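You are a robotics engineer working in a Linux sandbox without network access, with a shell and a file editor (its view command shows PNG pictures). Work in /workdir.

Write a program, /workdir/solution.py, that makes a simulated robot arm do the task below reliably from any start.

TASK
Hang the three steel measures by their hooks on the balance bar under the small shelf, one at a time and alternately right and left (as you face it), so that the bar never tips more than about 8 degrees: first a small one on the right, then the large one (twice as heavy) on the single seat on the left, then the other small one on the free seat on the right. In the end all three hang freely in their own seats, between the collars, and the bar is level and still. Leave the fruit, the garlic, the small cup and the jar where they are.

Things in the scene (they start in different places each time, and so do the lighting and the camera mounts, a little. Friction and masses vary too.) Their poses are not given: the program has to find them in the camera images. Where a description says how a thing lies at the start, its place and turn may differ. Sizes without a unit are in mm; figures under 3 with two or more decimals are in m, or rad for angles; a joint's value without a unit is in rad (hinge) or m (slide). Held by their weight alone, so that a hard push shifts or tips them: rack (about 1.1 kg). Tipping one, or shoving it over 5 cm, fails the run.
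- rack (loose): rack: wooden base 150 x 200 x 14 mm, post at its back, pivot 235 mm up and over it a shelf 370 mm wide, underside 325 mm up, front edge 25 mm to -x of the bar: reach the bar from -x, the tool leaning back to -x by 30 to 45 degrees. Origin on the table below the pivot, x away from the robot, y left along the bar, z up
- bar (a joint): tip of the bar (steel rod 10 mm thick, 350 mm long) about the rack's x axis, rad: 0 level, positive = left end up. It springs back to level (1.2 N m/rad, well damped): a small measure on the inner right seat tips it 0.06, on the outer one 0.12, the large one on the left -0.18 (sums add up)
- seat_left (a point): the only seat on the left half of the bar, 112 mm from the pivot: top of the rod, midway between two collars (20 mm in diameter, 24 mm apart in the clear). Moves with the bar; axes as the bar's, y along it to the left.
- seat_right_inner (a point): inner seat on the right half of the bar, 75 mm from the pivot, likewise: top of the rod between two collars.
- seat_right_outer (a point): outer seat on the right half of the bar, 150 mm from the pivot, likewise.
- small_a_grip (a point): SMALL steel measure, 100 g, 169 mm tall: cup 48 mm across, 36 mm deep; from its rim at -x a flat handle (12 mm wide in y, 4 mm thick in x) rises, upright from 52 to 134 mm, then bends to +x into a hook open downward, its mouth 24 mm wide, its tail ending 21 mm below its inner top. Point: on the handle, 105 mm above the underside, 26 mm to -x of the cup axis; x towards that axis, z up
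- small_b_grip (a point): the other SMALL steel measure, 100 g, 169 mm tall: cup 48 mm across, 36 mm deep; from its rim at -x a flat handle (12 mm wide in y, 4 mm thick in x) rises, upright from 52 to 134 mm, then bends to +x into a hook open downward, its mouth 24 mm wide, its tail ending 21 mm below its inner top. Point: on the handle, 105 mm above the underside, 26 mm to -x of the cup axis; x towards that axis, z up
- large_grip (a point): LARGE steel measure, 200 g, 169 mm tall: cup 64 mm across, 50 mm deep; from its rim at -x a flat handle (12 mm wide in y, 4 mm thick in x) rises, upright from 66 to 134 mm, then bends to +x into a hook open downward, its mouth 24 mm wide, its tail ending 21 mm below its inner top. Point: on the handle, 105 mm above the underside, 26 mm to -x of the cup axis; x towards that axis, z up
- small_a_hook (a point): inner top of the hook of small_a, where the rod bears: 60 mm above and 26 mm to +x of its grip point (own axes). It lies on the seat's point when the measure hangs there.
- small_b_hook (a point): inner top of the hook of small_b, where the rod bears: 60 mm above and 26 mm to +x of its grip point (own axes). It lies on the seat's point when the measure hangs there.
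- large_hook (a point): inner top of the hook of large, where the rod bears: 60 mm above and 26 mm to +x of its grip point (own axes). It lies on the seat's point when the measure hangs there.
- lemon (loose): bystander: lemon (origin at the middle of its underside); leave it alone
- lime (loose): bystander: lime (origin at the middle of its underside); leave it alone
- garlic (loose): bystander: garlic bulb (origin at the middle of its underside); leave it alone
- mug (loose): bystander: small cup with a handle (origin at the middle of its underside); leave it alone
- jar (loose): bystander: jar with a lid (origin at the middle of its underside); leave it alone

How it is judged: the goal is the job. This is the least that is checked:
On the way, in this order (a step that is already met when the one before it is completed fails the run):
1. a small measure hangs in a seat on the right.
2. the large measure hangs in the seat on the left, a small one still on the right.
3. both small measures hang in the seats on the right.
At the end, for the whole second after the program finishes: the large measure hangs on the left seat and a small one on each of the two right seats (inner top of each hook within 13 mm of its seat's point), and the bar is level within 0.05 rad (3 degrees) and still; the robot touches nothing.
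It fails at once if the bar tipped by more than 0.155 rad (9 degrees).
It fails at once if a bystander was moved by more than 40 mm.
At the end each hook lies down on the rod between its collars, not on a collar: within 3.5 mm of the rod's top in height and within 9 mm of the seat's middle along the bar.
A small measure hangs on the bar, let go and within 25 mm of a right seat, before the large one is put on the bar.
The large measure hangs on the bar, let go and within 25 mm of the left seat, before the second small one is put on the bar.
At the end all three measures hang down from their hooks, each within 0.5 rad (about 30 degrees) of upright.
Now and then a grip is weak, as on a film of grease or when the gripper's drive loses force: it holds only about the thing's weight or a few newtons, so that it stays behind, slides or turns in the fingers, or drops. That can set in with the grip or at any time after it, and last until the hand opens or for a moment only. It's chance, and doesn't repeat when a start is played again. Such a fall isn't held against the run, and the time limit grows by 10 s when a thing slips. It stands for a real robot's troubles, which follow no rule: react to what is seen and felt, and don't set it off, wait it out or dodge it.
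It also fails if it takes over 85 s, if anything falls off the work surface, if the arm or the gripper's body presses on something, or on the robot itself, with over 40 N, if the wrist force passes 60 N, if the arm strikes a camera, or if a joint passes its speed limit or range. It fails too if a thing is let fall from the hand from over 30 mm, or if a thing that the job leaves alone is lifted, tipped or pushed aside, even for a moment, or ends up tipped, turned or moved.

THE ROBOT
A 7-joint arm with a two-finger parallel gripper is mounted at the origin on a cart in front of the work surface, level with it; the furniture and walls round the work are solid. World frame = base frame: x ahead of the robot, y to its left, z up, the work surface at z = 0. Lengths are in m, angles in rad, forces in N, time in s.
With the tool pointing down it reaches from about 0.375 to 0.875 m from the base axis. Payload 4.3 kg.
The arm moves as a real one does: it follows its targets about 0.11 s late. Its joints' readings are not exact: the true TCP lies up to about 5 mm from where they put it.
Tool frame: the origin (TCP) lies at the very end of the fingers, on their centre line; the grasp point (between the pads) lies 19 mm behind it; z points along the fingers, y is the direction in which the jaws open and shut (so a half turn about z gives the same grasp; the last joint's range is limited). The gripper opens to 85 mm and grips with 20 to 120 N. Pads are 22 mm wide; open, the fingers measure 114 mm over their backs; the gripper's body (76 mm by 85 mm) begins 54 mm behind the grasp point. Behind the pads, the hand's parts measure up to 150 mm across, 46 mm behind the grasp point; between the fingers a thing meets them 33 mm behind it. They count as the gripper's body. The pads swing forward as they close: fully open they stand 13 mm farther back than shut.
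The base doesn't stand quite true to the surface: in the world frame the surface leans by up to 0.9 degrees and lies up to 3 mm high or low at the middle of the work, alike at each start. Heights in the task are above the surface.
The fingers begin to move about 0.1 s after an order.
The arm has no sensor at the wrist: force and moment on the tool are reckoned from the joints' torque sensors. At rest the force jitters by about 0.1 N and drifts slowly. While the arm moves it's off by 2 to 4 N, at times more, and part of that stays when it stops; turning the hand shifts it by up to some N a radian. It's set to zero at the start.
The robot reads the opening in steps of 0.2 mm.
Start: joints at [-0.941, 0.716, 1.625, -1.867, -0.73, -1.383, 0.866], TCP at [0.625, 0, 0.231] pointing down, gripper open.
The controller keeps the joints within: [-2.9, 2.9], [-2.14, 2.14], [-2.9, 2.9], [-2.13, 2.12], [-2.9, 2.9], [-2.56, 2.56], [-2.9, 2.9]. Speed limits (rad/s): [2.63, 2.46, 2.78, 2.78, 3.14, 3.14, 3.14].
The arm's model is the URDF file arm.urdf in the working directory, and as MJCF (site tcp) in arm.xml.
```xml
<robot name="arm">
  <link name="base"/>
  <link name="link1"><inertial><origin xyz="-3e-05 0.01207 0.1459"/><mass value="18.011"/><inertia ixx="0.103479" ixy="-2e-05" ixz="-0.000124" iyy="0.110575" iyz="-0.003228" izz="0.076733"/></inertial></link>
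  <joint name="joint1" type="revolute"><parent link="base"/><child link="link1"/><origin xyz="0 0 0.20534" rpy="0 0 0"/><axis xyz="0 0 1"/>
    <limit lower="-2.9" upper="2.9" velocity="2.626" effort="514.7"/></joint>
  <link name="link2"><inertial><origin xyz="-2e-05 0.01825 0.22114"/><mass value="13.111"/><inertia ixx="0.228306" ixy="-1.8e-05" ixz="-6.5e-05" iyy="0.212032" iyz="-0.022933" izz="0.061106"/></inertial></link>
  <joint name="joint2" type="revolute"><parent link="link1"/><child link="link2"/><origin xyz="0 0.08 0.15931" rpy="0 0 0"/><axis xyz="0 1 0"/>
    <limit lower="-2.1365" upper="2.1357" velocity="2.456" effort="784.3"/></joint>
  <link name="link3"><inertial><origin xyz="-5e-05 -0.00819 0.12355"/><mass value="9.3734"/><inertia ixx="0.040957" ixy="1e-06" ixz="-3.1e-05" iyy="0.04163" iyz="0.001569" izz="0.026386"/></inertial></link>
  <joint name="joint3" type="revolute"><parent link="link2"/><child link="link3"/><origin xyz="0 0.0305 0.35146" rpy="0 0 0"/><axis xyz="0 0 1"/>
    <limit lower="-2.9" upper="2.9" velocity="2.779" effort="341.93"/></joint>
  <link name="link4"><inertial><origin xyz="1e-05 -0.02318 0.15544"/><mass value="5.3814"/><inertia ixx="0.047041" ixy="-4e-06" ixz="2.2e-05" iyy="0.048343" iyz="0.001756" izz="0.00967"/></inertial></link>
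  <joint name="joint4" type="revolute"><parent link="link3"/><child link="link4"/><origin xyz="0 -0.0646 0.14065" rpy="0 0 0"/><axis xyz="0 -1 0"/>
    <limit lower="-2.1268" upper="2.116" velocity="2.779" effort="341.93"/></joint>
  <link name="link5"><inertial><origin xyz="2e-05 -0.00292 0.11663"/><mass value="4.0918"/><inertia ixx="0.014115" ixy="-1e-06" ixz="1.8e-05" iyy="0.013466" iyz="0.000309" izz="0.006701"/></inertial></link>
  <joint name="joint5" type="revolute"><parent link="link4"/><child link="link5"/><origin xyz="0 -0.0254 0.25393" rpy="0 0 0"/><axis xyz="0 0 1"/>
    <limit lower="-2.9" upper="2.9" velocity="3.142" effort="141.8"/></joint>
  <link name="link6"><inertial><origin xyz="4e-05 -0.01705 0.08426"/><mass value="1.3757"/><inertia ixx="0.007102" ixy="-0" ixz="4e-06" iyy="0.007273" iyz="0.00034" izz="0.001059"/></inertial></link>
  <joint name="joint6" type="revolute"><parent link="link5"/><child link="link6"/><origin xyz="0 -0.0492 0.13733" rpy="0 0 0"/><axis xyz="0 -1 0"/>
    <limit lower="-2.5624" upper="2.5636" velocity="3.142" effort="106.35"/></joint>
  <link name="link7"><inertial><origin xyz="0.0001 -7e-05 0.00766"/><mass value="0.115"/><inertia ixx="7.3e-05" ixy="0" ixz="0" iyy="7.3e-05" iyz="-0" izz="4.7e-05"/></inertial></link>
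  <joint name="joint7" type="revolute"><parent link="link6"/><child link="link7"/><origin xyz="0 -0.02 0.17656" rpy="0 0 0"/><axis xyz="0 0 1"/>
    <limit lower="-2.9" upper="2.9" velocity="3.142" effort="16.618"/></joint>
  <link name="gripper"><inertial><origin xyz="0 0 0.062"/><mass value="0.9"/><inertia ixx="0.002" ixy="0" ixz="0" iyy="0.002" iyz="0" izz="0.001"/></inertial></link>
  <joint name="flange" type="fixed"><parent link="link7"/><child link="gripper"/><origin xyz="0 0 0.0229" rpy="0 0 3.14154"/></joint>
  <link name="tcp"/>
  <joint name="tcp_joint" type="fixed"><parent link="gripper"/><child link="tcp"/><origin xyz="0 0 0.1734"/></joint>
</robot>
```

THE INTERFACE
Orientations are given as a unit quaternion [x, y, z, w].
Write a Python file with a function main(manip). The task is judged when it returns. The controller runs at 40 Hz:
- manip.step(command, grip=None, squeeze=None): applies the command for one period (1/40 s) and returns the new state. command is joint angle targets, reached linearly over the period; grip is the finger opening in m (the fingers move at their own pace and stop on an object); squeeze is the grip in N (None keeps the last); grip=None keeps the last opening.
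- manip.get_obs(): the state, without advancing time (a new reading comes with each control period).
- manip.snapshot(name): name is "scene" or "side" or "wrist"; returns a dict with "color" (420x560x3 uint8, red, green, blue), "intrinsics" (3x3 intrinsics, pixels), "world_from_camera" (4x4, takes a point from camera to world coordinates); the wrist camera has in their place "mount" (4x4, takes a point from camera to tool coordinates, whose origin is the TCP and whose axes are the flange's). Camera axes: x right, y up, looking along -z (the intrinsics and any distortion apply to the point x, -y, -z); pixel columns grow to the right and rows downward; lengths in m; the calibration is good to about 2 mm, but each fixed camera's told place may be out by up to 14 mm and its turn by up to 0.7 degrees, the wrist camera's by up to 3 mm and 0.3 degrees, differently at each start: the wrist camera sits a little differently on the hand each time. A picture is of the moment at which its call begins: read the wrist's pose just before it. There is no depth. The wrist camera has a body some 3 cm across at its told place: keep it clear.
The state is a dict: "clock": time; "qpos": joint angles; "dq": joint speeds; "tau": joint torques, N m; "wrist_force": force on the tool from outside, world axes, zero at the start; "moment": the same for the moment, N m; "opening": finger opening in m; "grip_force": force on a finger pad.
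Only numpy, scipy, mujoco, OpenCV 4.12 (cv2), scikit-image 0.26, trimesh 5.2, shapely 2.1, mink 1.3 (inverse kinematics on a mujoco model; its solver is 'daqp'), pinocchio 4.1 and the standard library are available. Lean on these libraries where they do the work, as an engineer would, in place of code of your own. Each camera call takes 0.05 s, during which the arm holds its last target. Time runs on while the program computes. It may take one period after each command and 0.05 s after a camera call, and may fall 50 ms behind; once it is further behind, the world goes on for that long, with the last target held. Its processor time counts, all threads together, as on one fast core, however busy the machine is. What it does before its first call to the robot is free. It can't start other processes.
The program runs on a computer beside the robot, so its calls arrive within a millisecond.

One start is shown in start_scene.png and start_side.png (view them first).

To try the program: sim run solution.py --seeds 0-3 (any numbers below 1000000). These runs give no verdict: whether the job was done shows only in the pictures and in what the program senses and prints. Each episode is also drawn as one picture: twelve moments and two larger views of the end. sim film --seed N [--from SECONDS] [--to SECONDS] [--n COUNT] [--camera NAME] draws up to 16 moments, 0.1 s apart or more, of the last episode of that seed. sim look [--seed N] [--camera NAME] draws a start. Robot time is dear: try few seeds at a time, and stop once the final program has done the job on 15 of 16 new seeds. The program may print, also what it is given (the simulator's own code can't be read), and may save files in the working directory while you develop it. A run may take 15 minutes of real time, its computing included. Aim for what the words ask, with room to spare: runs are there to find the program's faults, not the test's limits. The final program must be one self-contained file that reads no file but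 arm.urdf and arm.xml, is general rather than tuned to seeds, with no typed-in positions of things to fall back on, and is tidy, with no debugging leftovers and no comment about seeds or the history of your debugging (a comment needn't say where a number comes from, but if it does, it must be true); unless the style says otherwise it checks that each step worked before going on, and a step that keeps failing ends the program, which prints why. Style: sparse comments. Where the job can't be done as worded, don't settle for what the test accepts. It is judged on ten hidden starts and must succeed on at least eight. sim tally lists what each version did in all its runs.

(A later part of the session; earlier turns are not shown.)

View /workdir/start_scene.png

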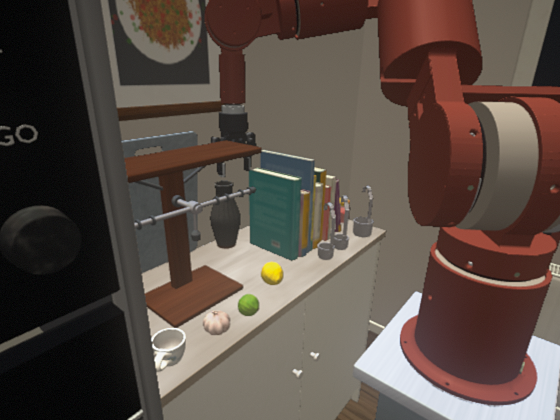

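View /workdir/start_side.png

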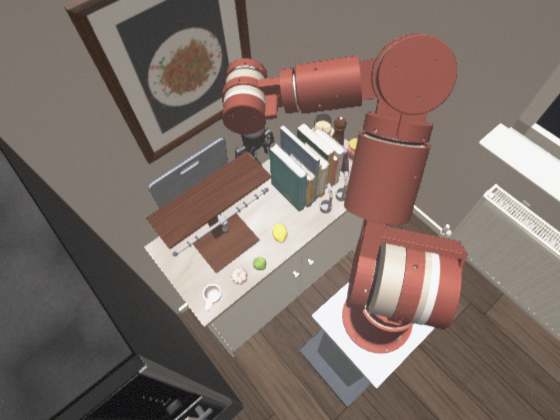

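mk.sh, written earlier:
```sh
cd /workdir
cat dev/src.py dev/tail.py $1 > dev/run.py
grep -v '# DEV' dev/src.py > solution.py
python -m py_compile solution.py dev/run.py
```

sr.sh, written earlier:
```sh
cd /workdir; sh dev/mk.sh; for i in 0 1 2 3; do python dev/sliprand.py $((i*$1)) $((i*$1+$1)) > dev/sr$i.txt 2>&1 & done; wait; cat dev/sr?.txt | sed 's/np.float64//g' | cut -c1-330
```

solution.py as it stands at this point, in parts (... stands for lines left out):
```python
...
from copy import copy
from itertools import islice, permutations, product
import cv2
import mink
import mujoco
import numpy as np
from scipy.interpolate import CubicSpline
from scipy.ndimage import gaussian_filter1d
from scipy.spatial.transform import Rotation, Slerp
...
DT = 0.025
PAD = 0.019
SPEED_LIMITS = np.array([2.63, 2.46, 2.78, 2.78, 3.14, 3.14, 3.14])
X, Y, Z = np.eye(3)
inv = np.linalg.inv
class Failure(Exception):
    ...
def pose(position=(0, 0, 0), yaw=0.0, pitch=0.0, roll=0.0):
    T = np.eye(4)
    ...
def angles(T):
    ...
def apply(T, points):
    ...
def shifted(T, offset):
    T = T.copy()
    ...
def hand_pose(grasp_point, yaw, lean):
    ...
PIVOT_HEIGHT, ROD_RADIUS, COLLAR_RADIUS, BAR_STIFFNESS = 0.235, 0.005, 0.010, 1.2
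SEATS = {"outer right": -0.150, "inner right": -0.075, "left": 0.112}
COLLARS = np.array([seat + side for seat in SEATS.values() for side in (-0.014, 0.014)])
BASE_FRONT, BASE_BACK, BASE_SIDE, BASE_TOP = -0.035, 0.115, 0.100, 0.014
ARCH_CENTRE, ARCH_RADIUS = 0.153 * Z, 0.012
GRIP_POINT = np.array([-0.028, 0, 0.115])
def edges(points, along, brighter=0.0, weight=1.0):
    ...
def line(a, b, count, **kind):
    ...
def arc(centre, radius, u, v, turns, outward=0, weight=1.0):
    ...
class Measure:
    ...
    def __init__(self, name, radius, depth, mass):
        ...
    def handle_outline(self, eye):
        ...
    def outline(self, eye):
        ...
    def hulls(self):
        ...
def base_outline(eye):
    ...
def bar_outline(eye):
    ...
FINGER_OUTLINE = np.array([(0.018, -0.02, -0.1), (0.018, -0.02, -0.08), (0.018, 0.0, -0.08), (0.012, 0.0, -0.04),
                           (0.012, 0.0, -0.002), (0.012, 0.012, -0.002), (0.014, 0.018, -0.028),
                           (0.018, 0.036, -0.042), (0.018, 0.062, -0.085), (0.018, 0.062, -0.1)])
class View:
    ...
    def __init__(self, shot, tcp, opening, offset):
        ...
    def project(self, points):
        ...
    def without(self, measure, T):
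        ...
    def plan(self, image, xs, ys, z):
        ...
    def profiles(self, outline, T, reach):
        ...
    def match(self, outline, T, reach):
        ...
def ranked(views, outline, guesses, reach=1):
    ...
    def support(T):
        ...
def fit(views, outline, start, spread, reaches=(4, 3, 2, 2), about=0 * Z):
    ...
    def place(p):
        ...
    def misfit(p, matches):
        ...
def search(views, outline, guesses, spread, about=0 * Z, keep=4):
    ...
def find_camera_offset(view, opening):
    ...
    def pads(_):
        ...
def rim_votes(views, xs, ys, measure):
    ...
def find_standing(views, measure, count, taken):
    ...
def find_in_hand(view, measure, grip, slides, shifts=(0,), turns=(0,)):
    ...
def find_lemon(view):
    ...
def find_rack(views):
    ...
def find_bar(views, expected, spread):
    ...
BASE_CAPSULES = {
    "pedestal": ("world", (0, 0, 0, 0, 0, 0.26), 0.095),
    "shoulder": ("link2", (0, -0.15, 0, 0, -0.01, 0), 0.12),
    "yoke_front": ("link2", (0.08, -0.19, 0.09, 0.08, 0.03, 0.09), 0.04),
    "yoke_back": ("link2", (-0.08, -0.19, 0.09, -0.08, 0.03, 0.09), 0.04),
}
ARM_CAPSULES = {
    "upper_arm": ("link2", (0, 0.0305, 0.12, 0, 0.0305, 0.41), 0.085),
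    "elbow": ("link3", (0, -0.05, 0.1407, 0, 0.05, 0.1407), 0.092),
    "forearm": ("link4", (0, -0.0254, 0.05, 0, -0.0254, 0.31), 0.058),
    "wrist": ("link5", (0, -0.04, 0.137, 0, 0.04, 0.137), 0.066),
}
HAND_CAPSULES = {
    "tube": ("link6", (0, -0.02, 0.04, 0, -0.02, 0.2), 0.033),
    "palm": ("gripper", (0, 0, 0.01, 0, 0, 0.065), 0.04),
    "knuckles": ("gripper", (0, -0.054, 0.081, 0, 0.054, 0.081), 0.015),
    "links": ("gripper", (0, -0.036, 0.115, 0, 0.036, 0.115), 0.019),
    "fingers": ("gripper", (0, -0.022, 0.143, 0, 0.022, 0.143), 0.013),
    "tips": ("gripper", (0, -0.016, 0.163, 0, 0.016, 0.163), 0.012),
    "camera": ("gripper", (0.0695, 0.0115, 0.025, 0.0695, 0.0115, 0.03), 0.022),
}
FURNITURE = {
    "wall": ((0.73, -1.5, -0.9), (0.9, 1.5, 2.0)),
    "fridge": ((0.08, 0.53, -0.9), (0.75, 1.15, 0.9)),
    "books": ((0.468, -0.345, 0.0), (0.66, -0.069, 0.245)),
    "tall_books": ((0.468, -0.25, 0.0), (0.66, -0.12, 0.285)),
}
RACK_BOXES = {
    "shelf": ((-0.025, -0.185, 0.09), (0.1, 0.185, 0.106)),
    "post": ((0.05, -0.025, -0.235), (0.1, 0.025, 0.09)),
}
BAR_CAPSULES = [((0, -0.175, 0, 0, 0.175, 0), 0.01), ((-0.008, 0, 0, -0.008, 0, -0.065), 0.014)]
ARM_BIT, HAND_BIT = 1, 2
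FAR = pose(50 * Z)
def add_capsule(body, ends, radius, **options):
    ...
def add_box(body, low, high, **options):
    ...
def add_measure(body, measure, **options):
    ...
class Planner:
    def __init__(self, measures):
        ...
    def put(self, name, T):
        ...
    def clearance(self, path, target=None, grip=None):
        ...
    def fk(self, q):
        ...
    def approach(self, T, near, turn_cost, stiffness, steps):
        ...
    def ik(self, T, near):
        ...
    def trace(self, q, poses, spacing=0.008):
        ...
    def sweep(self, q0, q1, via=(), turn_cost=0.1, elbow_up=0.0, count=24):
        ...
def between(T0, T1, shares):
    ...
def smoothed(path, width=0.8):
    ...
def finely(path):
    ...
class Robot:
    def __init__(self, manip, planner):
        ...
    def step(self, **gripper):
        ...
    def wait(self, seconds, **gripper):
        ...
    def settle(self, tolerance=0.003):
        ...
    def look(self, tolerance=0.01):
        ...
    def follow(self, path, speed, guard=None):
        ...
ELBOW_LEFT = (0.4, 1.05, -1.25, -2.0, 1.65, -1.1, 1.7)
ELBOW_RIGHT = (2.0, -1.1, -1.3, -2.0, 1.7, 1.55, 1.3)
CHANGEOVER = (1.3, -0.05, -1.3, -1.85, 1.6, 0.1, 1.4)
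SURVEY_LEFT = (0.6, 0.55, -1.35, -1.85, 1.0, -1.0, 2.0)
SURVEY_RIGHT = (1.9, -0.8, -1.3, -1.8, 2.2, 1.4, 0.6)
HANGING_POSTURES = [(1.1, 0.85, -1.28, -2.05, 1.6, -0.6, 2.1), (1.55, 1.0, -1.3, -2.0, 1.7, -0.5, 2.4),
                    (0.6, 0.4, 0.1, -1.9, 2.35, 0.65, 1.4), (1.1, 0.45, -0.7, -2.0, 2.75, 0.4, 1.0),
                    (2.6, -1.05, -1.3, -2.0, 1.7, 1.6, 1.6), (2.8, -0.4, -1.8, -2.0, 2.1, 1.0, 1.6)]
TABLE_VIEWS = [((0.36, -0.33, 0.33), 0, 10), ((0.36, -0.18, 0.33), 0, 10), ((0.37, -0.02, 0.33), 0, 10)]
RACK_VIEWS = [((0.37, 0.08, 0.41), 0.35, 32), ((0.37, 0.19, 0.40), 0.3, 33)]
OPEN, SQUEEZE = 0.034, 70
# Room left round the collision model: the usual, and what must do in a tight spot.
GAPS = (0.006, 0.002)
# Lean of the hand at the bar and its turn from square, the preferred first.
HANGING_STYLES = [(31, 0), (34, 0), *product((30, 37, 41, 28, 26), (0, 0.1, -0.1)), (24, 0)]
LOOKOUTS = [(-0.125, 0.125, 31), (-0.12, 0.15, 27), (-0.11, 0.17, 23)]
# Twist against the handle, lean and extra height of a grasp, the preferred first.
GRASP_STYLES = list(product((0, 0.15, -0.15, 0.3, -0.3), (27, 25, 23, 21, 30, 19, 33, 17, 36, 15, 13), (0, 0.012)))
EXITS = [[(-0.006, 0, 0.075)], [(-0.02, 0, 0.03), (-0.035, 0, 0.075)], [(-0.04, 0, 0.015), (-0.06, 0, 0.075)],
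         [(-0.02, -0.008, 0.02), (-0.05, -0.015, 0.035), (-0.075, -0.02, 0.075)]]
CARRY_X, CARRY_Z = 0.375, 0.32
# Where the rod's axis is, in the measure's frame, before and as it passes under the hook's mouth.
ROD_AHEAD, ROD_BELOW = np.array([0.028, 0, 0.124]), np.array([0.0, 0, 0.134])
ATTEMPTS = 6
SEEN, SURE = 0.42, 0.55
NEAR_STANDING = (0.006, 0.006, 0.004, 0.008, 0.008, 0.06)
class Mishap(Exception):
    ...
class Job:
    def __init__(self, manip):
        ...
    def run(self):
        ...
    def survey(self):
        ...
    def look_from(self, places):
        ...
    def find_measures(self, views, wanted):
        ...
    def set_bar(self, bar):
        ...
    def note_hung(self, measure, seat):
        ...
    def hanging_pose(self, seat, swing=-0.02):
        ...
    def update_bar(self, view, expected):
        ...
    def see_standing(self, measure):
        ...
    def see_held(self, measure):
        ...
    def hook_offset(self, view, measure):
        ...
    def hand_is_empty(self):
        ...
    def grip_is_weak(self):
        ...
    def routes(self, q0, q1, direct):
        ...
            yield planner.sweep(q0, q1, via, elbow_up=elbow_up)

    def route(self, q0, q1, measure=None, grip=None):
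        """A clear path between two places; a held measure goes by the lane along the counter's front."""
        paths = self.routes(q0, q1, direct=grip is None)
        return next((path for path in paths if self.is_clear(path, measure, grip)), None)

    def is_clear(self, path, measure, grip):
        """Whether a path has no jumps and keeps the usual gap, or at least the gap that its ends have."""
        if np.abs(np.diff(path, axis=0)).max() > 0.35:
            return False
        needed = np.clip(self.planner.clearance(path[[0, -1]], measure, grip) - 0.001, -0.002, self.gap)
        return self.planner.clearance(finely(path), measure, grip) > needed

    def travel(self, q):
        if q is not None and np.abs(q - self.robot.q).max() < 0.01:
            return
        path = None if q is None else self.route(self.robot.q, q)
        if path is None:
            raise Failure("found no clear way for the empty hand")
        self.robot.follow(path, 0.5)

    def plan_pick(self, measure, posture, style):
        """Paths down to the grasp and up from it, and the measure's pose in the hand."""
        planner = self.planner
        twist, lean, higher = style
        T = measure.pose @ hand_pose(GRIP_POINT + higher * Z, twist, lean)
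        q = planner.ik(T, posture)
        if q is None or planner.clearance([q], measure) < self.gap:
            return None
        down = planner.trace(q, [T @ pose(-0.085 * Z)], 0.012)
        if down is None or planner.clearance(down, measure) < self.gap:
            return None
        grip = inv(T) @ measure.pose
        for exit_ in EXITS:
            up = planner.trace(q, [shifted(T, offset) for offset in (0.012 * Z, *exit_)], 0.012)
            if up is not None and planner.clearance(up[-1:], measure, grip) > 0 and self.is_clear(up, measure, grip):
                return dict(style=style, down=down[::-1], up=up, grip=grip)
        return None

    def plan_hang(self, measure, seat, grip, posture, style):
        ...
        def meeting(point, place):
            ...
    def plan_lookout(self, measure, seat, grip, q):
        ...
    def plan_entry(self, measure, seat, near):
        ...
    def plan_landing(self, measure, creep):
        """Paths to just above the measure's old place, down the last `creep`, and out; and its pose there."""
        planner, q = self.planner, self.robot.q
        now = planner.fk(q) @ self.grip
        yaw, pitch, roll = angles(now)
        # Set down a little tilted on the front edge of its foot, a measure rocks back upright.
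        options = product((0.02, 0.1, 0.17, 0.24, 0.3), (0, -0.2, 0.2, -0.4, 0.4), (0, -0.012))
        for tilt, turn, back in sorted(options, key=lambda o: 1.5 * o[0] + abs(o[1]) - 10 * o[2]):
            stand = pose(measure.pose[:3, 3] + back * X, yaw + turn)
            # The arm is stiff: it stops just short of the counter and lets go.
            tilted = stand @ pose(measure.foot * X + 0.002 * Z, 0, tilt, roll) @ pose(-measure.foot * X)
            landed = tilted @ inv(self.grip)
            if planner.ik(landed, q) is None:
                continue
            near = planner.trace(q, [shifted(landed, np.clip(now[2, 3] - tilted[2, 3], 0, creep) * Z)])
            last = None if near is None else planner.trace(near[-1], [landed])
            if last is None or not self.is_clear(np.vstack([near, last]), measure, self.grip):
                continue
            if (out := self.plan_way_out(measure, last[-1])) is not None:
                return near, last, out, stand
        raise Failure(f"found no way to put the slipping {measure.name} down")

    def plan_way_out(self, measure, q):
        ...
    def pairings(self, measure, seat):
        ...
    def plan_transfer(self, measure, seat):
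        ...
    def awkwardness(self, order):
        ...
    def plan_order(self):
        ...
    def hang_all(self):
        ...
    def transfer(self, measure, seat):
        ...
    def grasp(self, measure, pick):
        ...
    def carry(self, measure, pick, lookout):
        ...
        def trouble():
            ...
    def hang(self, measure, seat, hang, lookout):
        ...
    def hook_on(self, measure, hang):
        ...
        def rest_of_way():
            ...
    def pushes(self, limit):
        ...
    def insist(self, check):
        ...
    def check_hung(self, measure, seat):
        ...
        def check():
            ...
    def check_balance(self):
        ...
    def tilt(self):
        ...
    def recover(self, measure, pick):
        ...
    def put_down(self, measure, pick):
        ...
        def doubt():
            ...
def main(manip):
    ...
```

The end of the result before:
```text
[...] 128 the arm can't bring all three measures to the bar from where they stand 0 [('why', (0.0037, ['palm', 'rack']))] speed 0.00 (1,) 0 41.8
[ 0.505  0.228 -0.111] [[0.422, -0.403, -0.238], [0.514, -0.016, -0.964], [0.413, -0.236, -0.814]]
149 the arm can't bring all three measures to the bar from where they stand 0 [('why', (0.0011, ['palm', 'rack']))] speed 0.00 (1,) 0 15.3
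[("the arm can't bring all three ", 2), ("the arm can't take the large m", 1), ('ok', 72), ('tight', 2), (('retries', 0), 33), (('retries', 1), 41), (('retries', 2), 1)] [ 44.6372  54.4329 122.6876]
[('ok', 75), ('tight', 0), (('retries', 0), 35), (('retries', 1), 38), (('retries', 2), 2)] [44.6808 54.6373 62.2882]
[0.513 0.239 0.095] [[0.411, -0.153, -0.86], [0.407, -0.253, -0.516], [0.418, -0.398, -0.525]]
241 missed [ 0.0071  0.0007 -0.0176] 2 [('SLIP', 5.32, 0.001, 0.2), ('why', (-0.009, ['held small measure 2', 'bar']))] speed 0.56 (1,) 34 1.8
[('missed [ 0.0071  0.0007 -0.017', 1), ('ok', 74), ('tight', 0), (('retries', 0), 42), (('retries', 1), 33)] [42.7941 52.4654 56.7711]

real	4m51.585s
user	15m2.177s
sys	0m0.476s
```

```bash
cd /workdir && python - <<'E'
p='dev/src.py'; s=open(p).read()
def rep(a,b):
    global s
    assert s.count(a)==1,(s.count(a),a)
    s=s.replace(a,b)
rep('''    def is_clear(self, path, measure, grip):''','''    def is_clear(self, path, measure, grip, overlap=0.002):''')
rep("- 0.001, -0.002, self.gap)","- 0.001, -overlap, self.gap)")
rep('''            if up is not None and planner.clearance(up[-1:], measure, grip) > 0 and self.is_clear(up, measure, grip):
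                return dict(style=style, down=down[::-1], up=up, grip=grip)
''','''            if up is not None and planner.clearance(up[-1:], measure, grip) > 0 and self.is_clear_low(up, measure, grip):
                return dict(style=style, down=down[::-1], up=up, grip=grip)
''')
rep("not self.is_clear(np.vstack([near, last]), measure, self.grip)","not self.is_clear_low(np.vstack([near, last]), measure, self.grip)")
rep('''    def travel(self, q):''','''    def is_clear_low(self, path, measure, grip):
        """Likewise from or to the counter, where the padded model of a standing measure may overlap the books."""
        return self.is_clear(path, measure, grip, 0.009) and self.planner.clearance(path, measure) > 0

    def travel(self, q):''')
rep('''EXITS = [[(-0.006, 0, 0.075)], ''','''EXITS = [[(-0.006, 0, 0.075)], [(-0.014, 0, 0.075)], ''')
open(p,'w').write(s)
E
time sh dev/sr.sh 75
```

```text
17 ok 0 [('SLIP', 1.6, 0.011, 0.08), ('small measure 1: the grip gave way; trying again',)] speed 0.51 ((-0.0032359588534344244), (-0.0032, ['held large measure', 'tall_books']), 0.92) 40 3.9
[0.522 0.291 0.068] [[0.416, -0.11, -0.465], [0.435, -0.205, -0.526], [0.411, -0.348, -0.556]]
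61 the arm can't take the large measure to the left seat 1 [('large measure: the grip gave way; trying again',), ('TILTED', (0.3005063112793336)), ('large measure: the planned grasp is out of reach; trying again',), ('why', (0.0013, ['palm', 'rack']))] speed 0.57 (1,) 20 5.0
[("the arm can't take the large m", 1), ('ok', 74), ('tight', 0), (('retries', 0), 39), (('retries', 1), 35), (('retries', 2), 1)] [42.4291 50.4952 58.0621]
[ 0.505  0.228 -0.111] [[0.422, -0.403, -0.238], [0.514, -0.016, -0.964], [0.413, -0.236, -0.814]]
149 the arm can't bring all three measures to the bar from where they stand 0 [('why', (0.0011, ['palm', 'rack']))] speed 0.00 (1,) 0 16.2
[("the arm can't bring all three ", 1), ('ok', 74), ('tight', 1), (('retries', 0), 32), (('retries', 1), 42), (('retries', 2), 1)] [ 44.8919  53.1912 128.1529]
[('ok', 75), ('tight', 0), (('retries', 0), 35), (('retries', 1), 38), (('retries', 2), 2)] [44.3995 54.4308 60.8553]
[0.513 0.239 0.095] [[0.411, -0.153, -0.86], [0.407, -0.253, -0.516], [0.418, -0.398, -0.525]]
241 missed [ 0.0071  0.0007 -0.0176] 2 [('SLIP', 5.32, 0.001, 0.2), ('why', (-0.009, ['held small measure 2', 'bar']))] speed 0.56 (1,) 34 1.6
[('missed [ 0.0071  0.0007 -0.017', 1), ('ok', 74), ('tight', 0), (('retries', 0), 42), (('retries', 1), 33)] [42.8425 52.7523 56.4803]

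real	4m1.820s
user	13m23.992s
sys	0m0.589s
```

```bash
cd /workdir && sh dev/mk.sh; awk 'length>122' solution.py | wc -l; md5sum solution.py; sim run solution.py --seeds 600-603 | grep -v "^  printed"
```

```text
1
52ee5273c3f7bf641e1d582290defc55  solution.py
seed 600: ran (49.13 s, 0.85 s of it while the program computed)
  peaks (forces smoothed over 0.04 s; joint_speed as a share of its limit): {'wrist_N': 15.91, 'joint_speed': 0.6}
    The small measure 1 hangs in the outer right seat, 5 mm from its middle; the bar tips 6.5 degrees.
    The large measure hangs in the left seat, 1 mm from its middle; the bar tips -2.9 degrees.
    The small measure 2 hangs in the inner right seat, 1 mm from its middle; the bar tips 0.3 degrees.
    All three measures hang in their seats and the bar is level and still.
seed 601: ran (48.78 s, 0.81 s of it while the program computed)
  peaks (forces smoothed over 0.04 s; joint_speed as a share of its limit): {'wrist_N': 14.22, 'joint_speed': 0.6}
    The small measure 2 hangs in the outer right seat, 6 mm from its middle; the bar tips 6.6 degrees.
    The large measure hangs in the left seat, 1 mm from its middle; the bar tips -3.8 degrees.
    The small measure 1 hangs in the inner right seat, 0 mm from its middle; the bar tips -0.5 degrees.
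    All three measures hang in their seats and the bar is level and still.
seed 602: ran (54.64 s, 1.09 s of it while the program computed)
  peaks (forces smoothed over 0.04 s; joint_speed as a share of its limit): {'wrist_N': 15.62, 'joint_speed': 0.61}
    small measure 2: the grip is weak; trying again
    The small measure 2 hangs in the outer right seat, 4 mm from its middle; the bar tips 6.5 degrees.
    The large measure hangs in the left seat, 1 mm from its middle; the bar tips -3.6 degrees.
    The small measure 1 hangs in the inner right seat, 0 mm from its middle; the bar tips -0.4 degrees.
    All three measures hang in their seats and the bar is level and still.
seed 603: ran (49.05 s, 1.02 s of it while the program computed)
  peaks (forces smoothed over 0.04 s; joint_speed as a share of its limit): {'wrist_N': 21.92, 'joint_speed': 0.65}
    The small measure 2 hangs in the outer right seat, 4 mm from its middle; the bar tips 6.4 degrees.
    The large measure hangs in the left seat, 0 mm from its middle; the bar tips -3.3 degrees.
    The small measure 1 hangs in the inner right seat, 1 mm from its middle; the bar tips -0.2 degrees.
    All three measures hang in their seats and the bar is level and still.
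seed 600 drawn, picture: /workdir/pics/film_44_600.png
seed 601 drawn, picture: /workdir/pics/film_44_601.png
seed 602 drawn, picture: /workdir/pics/film_44_602.png
seed 603 drawn, picture: /workdir/pics/film_44_603.png
4 run
```

```bash
cd /workdir && sim run solution.py --seeds 604-607 | grep -v "^  printed"
```

```text
seed 604: ran (49.83 s, 1.1 s of it while the program computed)
  peaks (forces smoothed over 0.04 s; joint_speed as a share of its limit): {'wrist_N': 10.11, 'joint_speed': 0.61}
    The small measure 2 hangs in the outer right seat, 5 mm from its middle; the bar tips 6.7 degrees.
    The large measure hangs in the left seat, 1 mm from its middle; the bar tips -3.0 degrees.
    The small measure 1 hangs in the inner right seat, 1 mm from its middle; the bar tips 0.3 degrees.
    All three measures hang in their seats and the bar is level and still.
seed 605: ran (50.48 s, 1.48 s of it while the program computed)
  peaks (forces smoothed over 0.04 s; joint_speed as a share of its limit): {'wrist_N': 16.42, 'joint_speed': 0.61}
    The small measure 2 hangs in the outer right seat, 5 mm from its middle; the bar tips 7.0 degrees.
    The large measure hangs in the left seat, 1 mm from its middle; the bar tips -2.8 degrees.
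    The small measure 1 hangs in the inner right seat, 1 mm from its middle; the bar tips 0.6 degrees.
    All three measures hang in their seats and the bar is level and still.
seed 606: ran (65.82 s, 1.67 s of it while the program computed)
  peaks (forces smoothed over 0.04 s; joint_speed as a share of its limit): {'wrist_N': 10.4, 'joint_speed': 0.58}
    The small measure 2 hangs in the outer right seat, 4 mm from its middle; the bar tips 6.4 degrees.
    large measure: the grip is weak; trying again
    large measure: it has slid in the fingers; trying again
    The large measure hangs in the left seat, 1 mm from its middle; the bar tips -3.4 degrees.
    The small measure 1 hangs in the inner right seat, 1 mm from its middle; the bar tips -0.3 degrees.
    All three measures hang in their seats and the bar is level and still.
seed 607: ran (53.33 s, 1.38 s of it while the program computed)
  peaks (forces smoothed over 0.04 s; joint_speed as a share of its limit): {'wrist_N': 22.0, 'joint_speed': 0.6}
    small measure 2: the grip is weak; trying again
    The small measure 2 hangs in the outer right seat, 2 mm from its middle; the bar tips 6.7 degrees.
    The large measure hangs in the left seat, 1 mm from its middle; the bar tips -3.6 degrees.
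    The small measure 1 hangs in the inner right seat, 0 mm from its middle; the bar tips -0.2 degrees.
    All three measures hang in their seats and the bar is level and still.
seed 604 drawn, picture: /workdir/pics/film_48_604.png
seed 605 drawn, picture: /workdir/pics/film_48_605.png
seed 606 drawn, picture: /workdir/pics/film_48_606.png
seed 607 drawn, picture: /workdir/pics/film_48_607.png
4 run
```

```bash
cd /workdir && sim run solution.py --seeds 608-611 | grep -v "^  printed"
```

View /workdir/pics/film_48_606.png

```text
seed 608: ran (49.18 s, 1.2 s of it while the program computed)
  peaks (forces smoothed over 0.04 s; joint_speed as a share of its limit): {'wrist_N': 10.77, 'joint_speed': 0.57}
    The small measure 2 hangs in the outer right seat, 6 mm from its middle; the bar tips 6.7 degrees.
    The large measure hangs in the left seat, 0 mm from its middle; the bar tips -3.7 degrees.
    The small measure 1 hangs in the inner right seat, 1 mm from its middle; the bar tips -1.6 degrees.
    All three measures hang in their seats and the bar is level and still.
seed 609: ran (45.9 s, 0.95 s of it while the program computed)
  peaks (forces smoothed over 0.04 s; joint_speed as a share of its limit): {'wrist_N': 6.08, 'joint_speed': 0.57}
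    The small measure 2 hangs in the outer right seat, 6 mm from its middle; the bar tips 6.5 degrees.
    The large measure hangs in the left seat, 0 mm from its middle; the bar tips -3.8 degrees.
    The small measure 1 hangs in the inner right seat, 1 mm from its middle; the bar tips -0.6 degrees.
    All three measures hang in their seats and the bar is level and still.
seed 610: ran (50.18 s, 1.13 s of it while the program computed)
  peaks (forces smoothed over 0.04 s; joint_speed as a share of its limit): {'wrist_N': 12.99, 'joint_speed': 0.58}
    The small measure 2 hangs in the outer right seat, 5 mm from its middle; the bar tips 6.0 degrees.
    The large measure hangs in the left seat, 0 mm from its middle; the bar tips -3.0 degrees.
    The small measure 1 hangs in the inner right seat, 2 mm from its middle; the bar tips -0.9 degrees.
    All three measures hang in their seats and the bar is level and still.
seed 611: ran (53.83 s, 2.08 s of it while the program computed)
  peaks (forces smoothed over 0.04 s; joint_speed as a share of its limit): {'wrist_N': 9.21, 'joint_speed': 0.58}
    The small measure 1 hangs in the outer right seat, 3 mm from its middle; the bar tips 6.3 degrees.
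    large measure: the grip is weak; trying again
    The large measure hangs in the left seat, 1 mm from its middle; the bar tips -3.7 degrees.
    The small measure 2 hangs in the inner right seat, 1 mm from its middle; the bar tips -0.6 degrees.
    All three measures hang in their seats and the bar is level and still.
seed 608 drawn, picture: /workdir/pics/film_52_608.png
seed 609 drawn, picture: /workdir/pics/film_52_609.png
seed 610 drawn, picture: /workdir/pics/film_52_610.png
seed 611 drawn, picture: /workdir/pics/film_52_611.png
4 run
```

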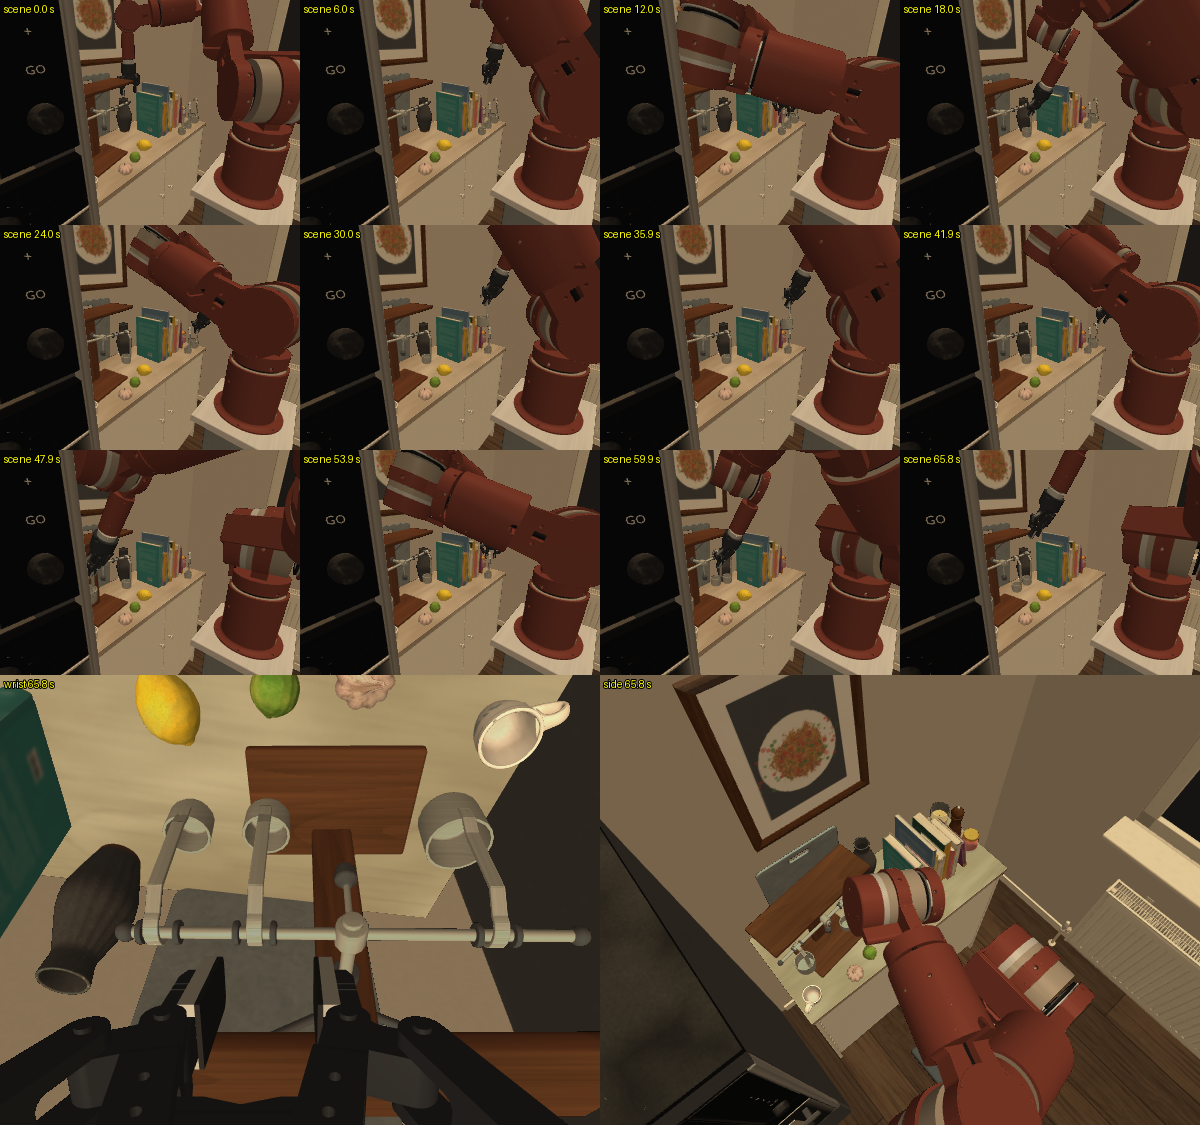

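```bash
cd /workdir && sim run solution.py --seeds 612-615 | grep -v "^  printed"; md5sum solution.py; sim tally; python - <<'E'
import cv2,glob,numpy as np
ims=[]
for s in range(600,616):
    f=glob.glob(f'pics/film_*_{s}.png')
    im=cv2.imread(f[0])[675:1125,:600][70:330] if f else np.zeros((260,600,3),np.uint8)
    im=cv2.resize(im,(450,195));cv2.putText(im,str(s),(5,18),0,.6,(255,255,255),2);ims.append(im)
cv2.imwrite('dev/t.png',np.vstack([np.hstack(ims[i:i+4]) for i in range(0,16,4)]))
E
```

View /workdir/dev/t.png

```text
seed 612: ran (50.17 s, 0.87 s of it while the program computed)
  peaks (forces smoothed over 0.04 s; joint_speed as a share of its limit): {'wrist_N': 18.93, 'joint_speed': 0.6}
    The small measure 2 hangs in the outer right seat, 4 mm from its middle; the bar tips 7.1 degrees.
    The large measure hangs in the left seat, 1 mm from its middle; the bar tips -2.9 degrees.
    The small measure 1 hangs in the inner right seat, 1 mm from its middle; the bar tips 0.2 degrees.
    All three measures hang in their seats and the bar is level and still.
seed 613: ran (52.99 s, 0.84 s of it while the program computed)
  peaks (forces smoothed over 0.04 s; joint_speed as a share of its limit): {'wrist_N': 17.13, 'joint_speed': 0.57}
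    The small measure 2 hangs in the outer right seat, 3 mm from its middle; the bar tips 6.7 degrees.
    large measure: the grip is weak; trying again
    The large measure hangs in the left seat, 1 mm from its middle; the bar tips -3.5 degrees.
    The small measure 1 hangs in the inner right seat, 1 mm from its middle; the bar tips -0.2 degrees.
    All three measures hang in their seats and the bar is level and still.
seed 614: ran (52.23 s, 0.98 s of it while the program computed)
  peaks (forces smoothed over 0.04 s; joint_speed as a share of its limit): {'wrist_N': 8.23, 'joint_speed': 0.6}
    The small measure 2 hangs in the outer right seat, 5 mm from its middle; the bar tips 6.8 degrees.
    The large measure hangs in the left seat, 0 mm from its middle; the bar tips -2.8 degrees.
    The small measure 1 hangs in the inner right seat, 1 mm from its middle; the bar tips 0.1 degrees.
    All three measures hang in their seats and the bar is level and still.
seed 615: ran (54.47 s, 1.04 s of it while the program computed)
  peaks (forces smoothed over 0.04 s; joint_speed as a share of its limit): {'wrist_N': 13.02, 'joint_speed': 0.57}
    The small measure 1 hangs in the outer right seat, 5 mm from its middle; the bar tips 6.8 degrees.
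    The large measure hangs in the left seat, 1 mm from its middle; the bar tips -3.1 degrees.
    small measure 2: the grip is weak; trying again
    The small measure 2 hangs in the inner right seat, 1 mm from its middle; the bar tips -0.2 degrees.
    All three measures hang in their seats and the bar is level and still.
seed 612 drawn, picture: /workdir/pics/film_56_612.png
seed 613 drawn, picture: /workdir/pics/film_56_613.png
seed 614 drawn, picture: /workdir/pics/film_56_614.png
seed 615 drawn, picture: /workdir/pics/film_56_615.png
4 run
52ee5273c3f7bf641e1d582290defc55  solution.py
versions 1-7: 13 runs
version 8, dev/run.py: 1 runs, on seeds 20; peak wrist force 22 N, highest fall 0 mm, largest shift of a thing to be left alone 0 mm
version 9, solution.py: 4 runs, on seeds 100-103; peak wrist force 18 N, highest fall 1 mm, largest shift of a thing to be left alone 0 mm
version 10, dev/run.py: 1 runs, on seeds 100; peak wrist force 17 N, highest fall 0 mm, largest shift of a thing to be left alone 0 mm
version 11, solution.py: 4 runs, on seeds 200-203; peak wrist force 20 N, highest fall 1 mm, largest shift of a thing to be left alone 0 mm
version 12, dev/run.py: 1 runs, on seeds 200; peak wrist force 15 N, highest fall 0 mm, largest shift of a thing to be left alone 0 mm
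version 13, solution.py: 4 runs, on seeds 300-303; peak wrist force 15 N, highest fall 0 mm, largest shift of a thing to be left alone 0 mm
version 14, dev/run.py: 2 runs, on seeds 301-302; peak wrist force 3 N, highest fall 0 mm, largest shift of a thing to be left alone 0 mm
version 15, solution.py: 4 runs, on seeds 400-403; peak wrist force 16 N, highest fall 1 mm, largest shift of a thing to be left alone 0 mm
version 16, dev/run.py: 1 runs, on seeds 403; peak wrist force 3 N, highest fall 0 mm, largest shift of a thing to be left alone 0 mm
version 17, solution.py: 4 runs, on seeds 500-503; peak wrist force 25 N, highest fall 1 mm, largest shift of a thing to be left alone 0 mm
version 18, dev/run.py: 1 runs, on seeds 503; peak wrist force 3 N, highest fall 0 mm, largest shift of a thing to be left alone 0 mm
version 19, solution.py as it stands: 16 runs, on seeds 600-615; peak wrist force 22 N, highest fall 1 mm, largest shift of a thing to be left alone 0 mm
```

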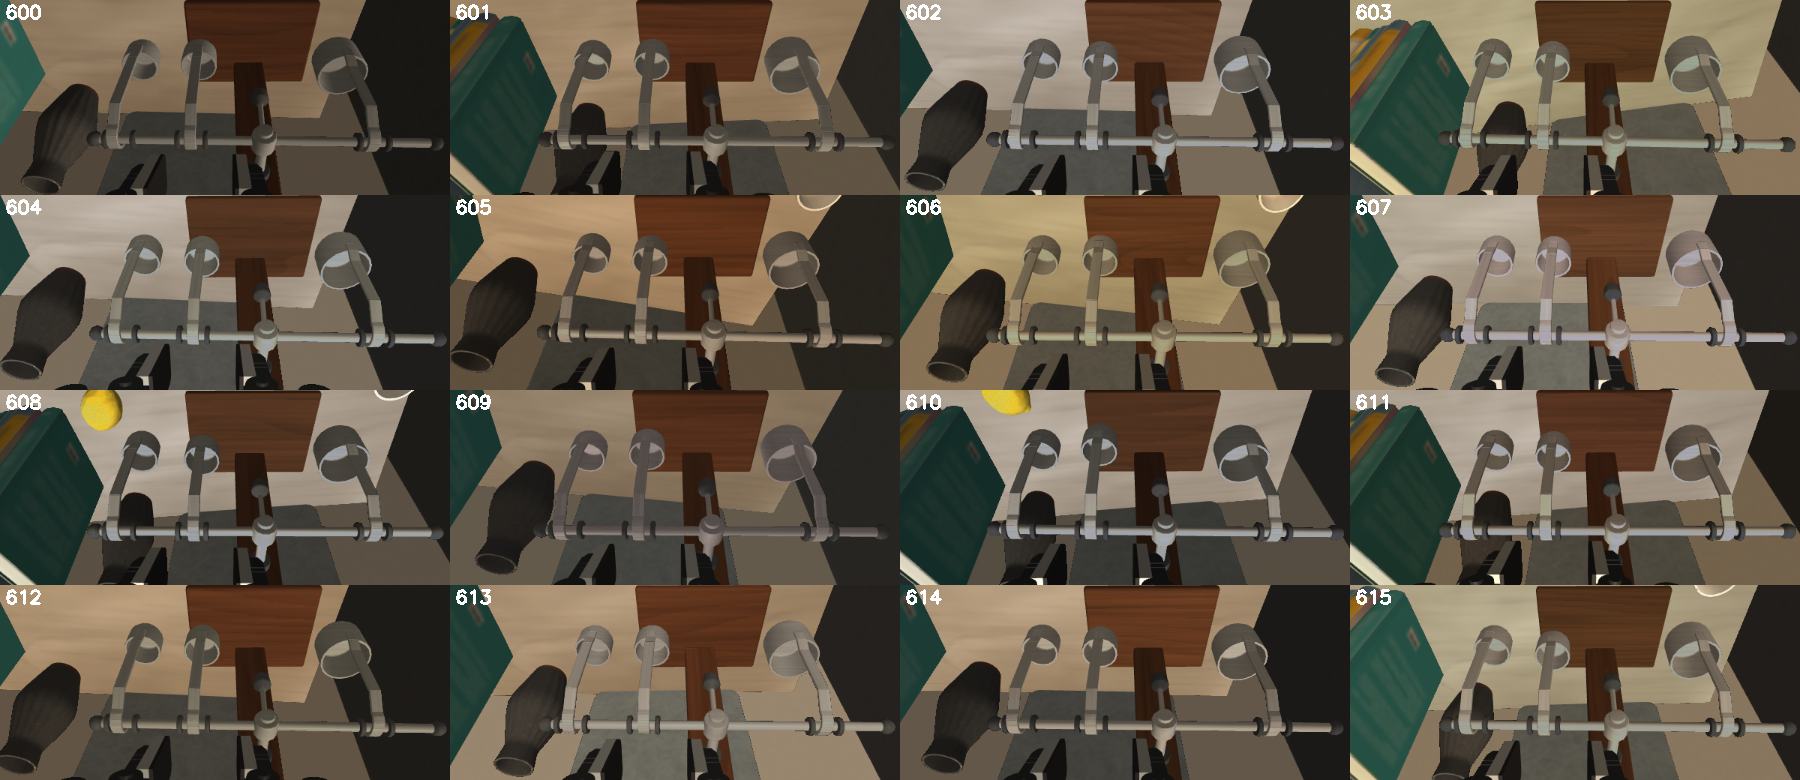

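```bash
cd /workdir && grep -n -i -E "DEV|seed|log\(\"|draw\(|TRACE\b|pickle|open\(" solution.py | grep -v -E "trace\(|deviation"; grep -n -E "^import|^from|from_file" solution.py; wc -l solution.py; md5sum solution.py
```

```text
6:from copy import copy
7:from itertools import islice, permutations, product
9:import cv2
10:import mink
11:import mujoco
12:import numpy as np
13:from scipy.interpolate import CubicSpline
14:from scipy.ndimage import gaussian_filter1d
15:from scipy.spatial.transform import Rotation, Slerp
423:        spec = mujoco.MjSpec.from_file("arm.xml")
1159 solution.py
52ee5273c3f7bf641e1d582290defc55  solution.py
```

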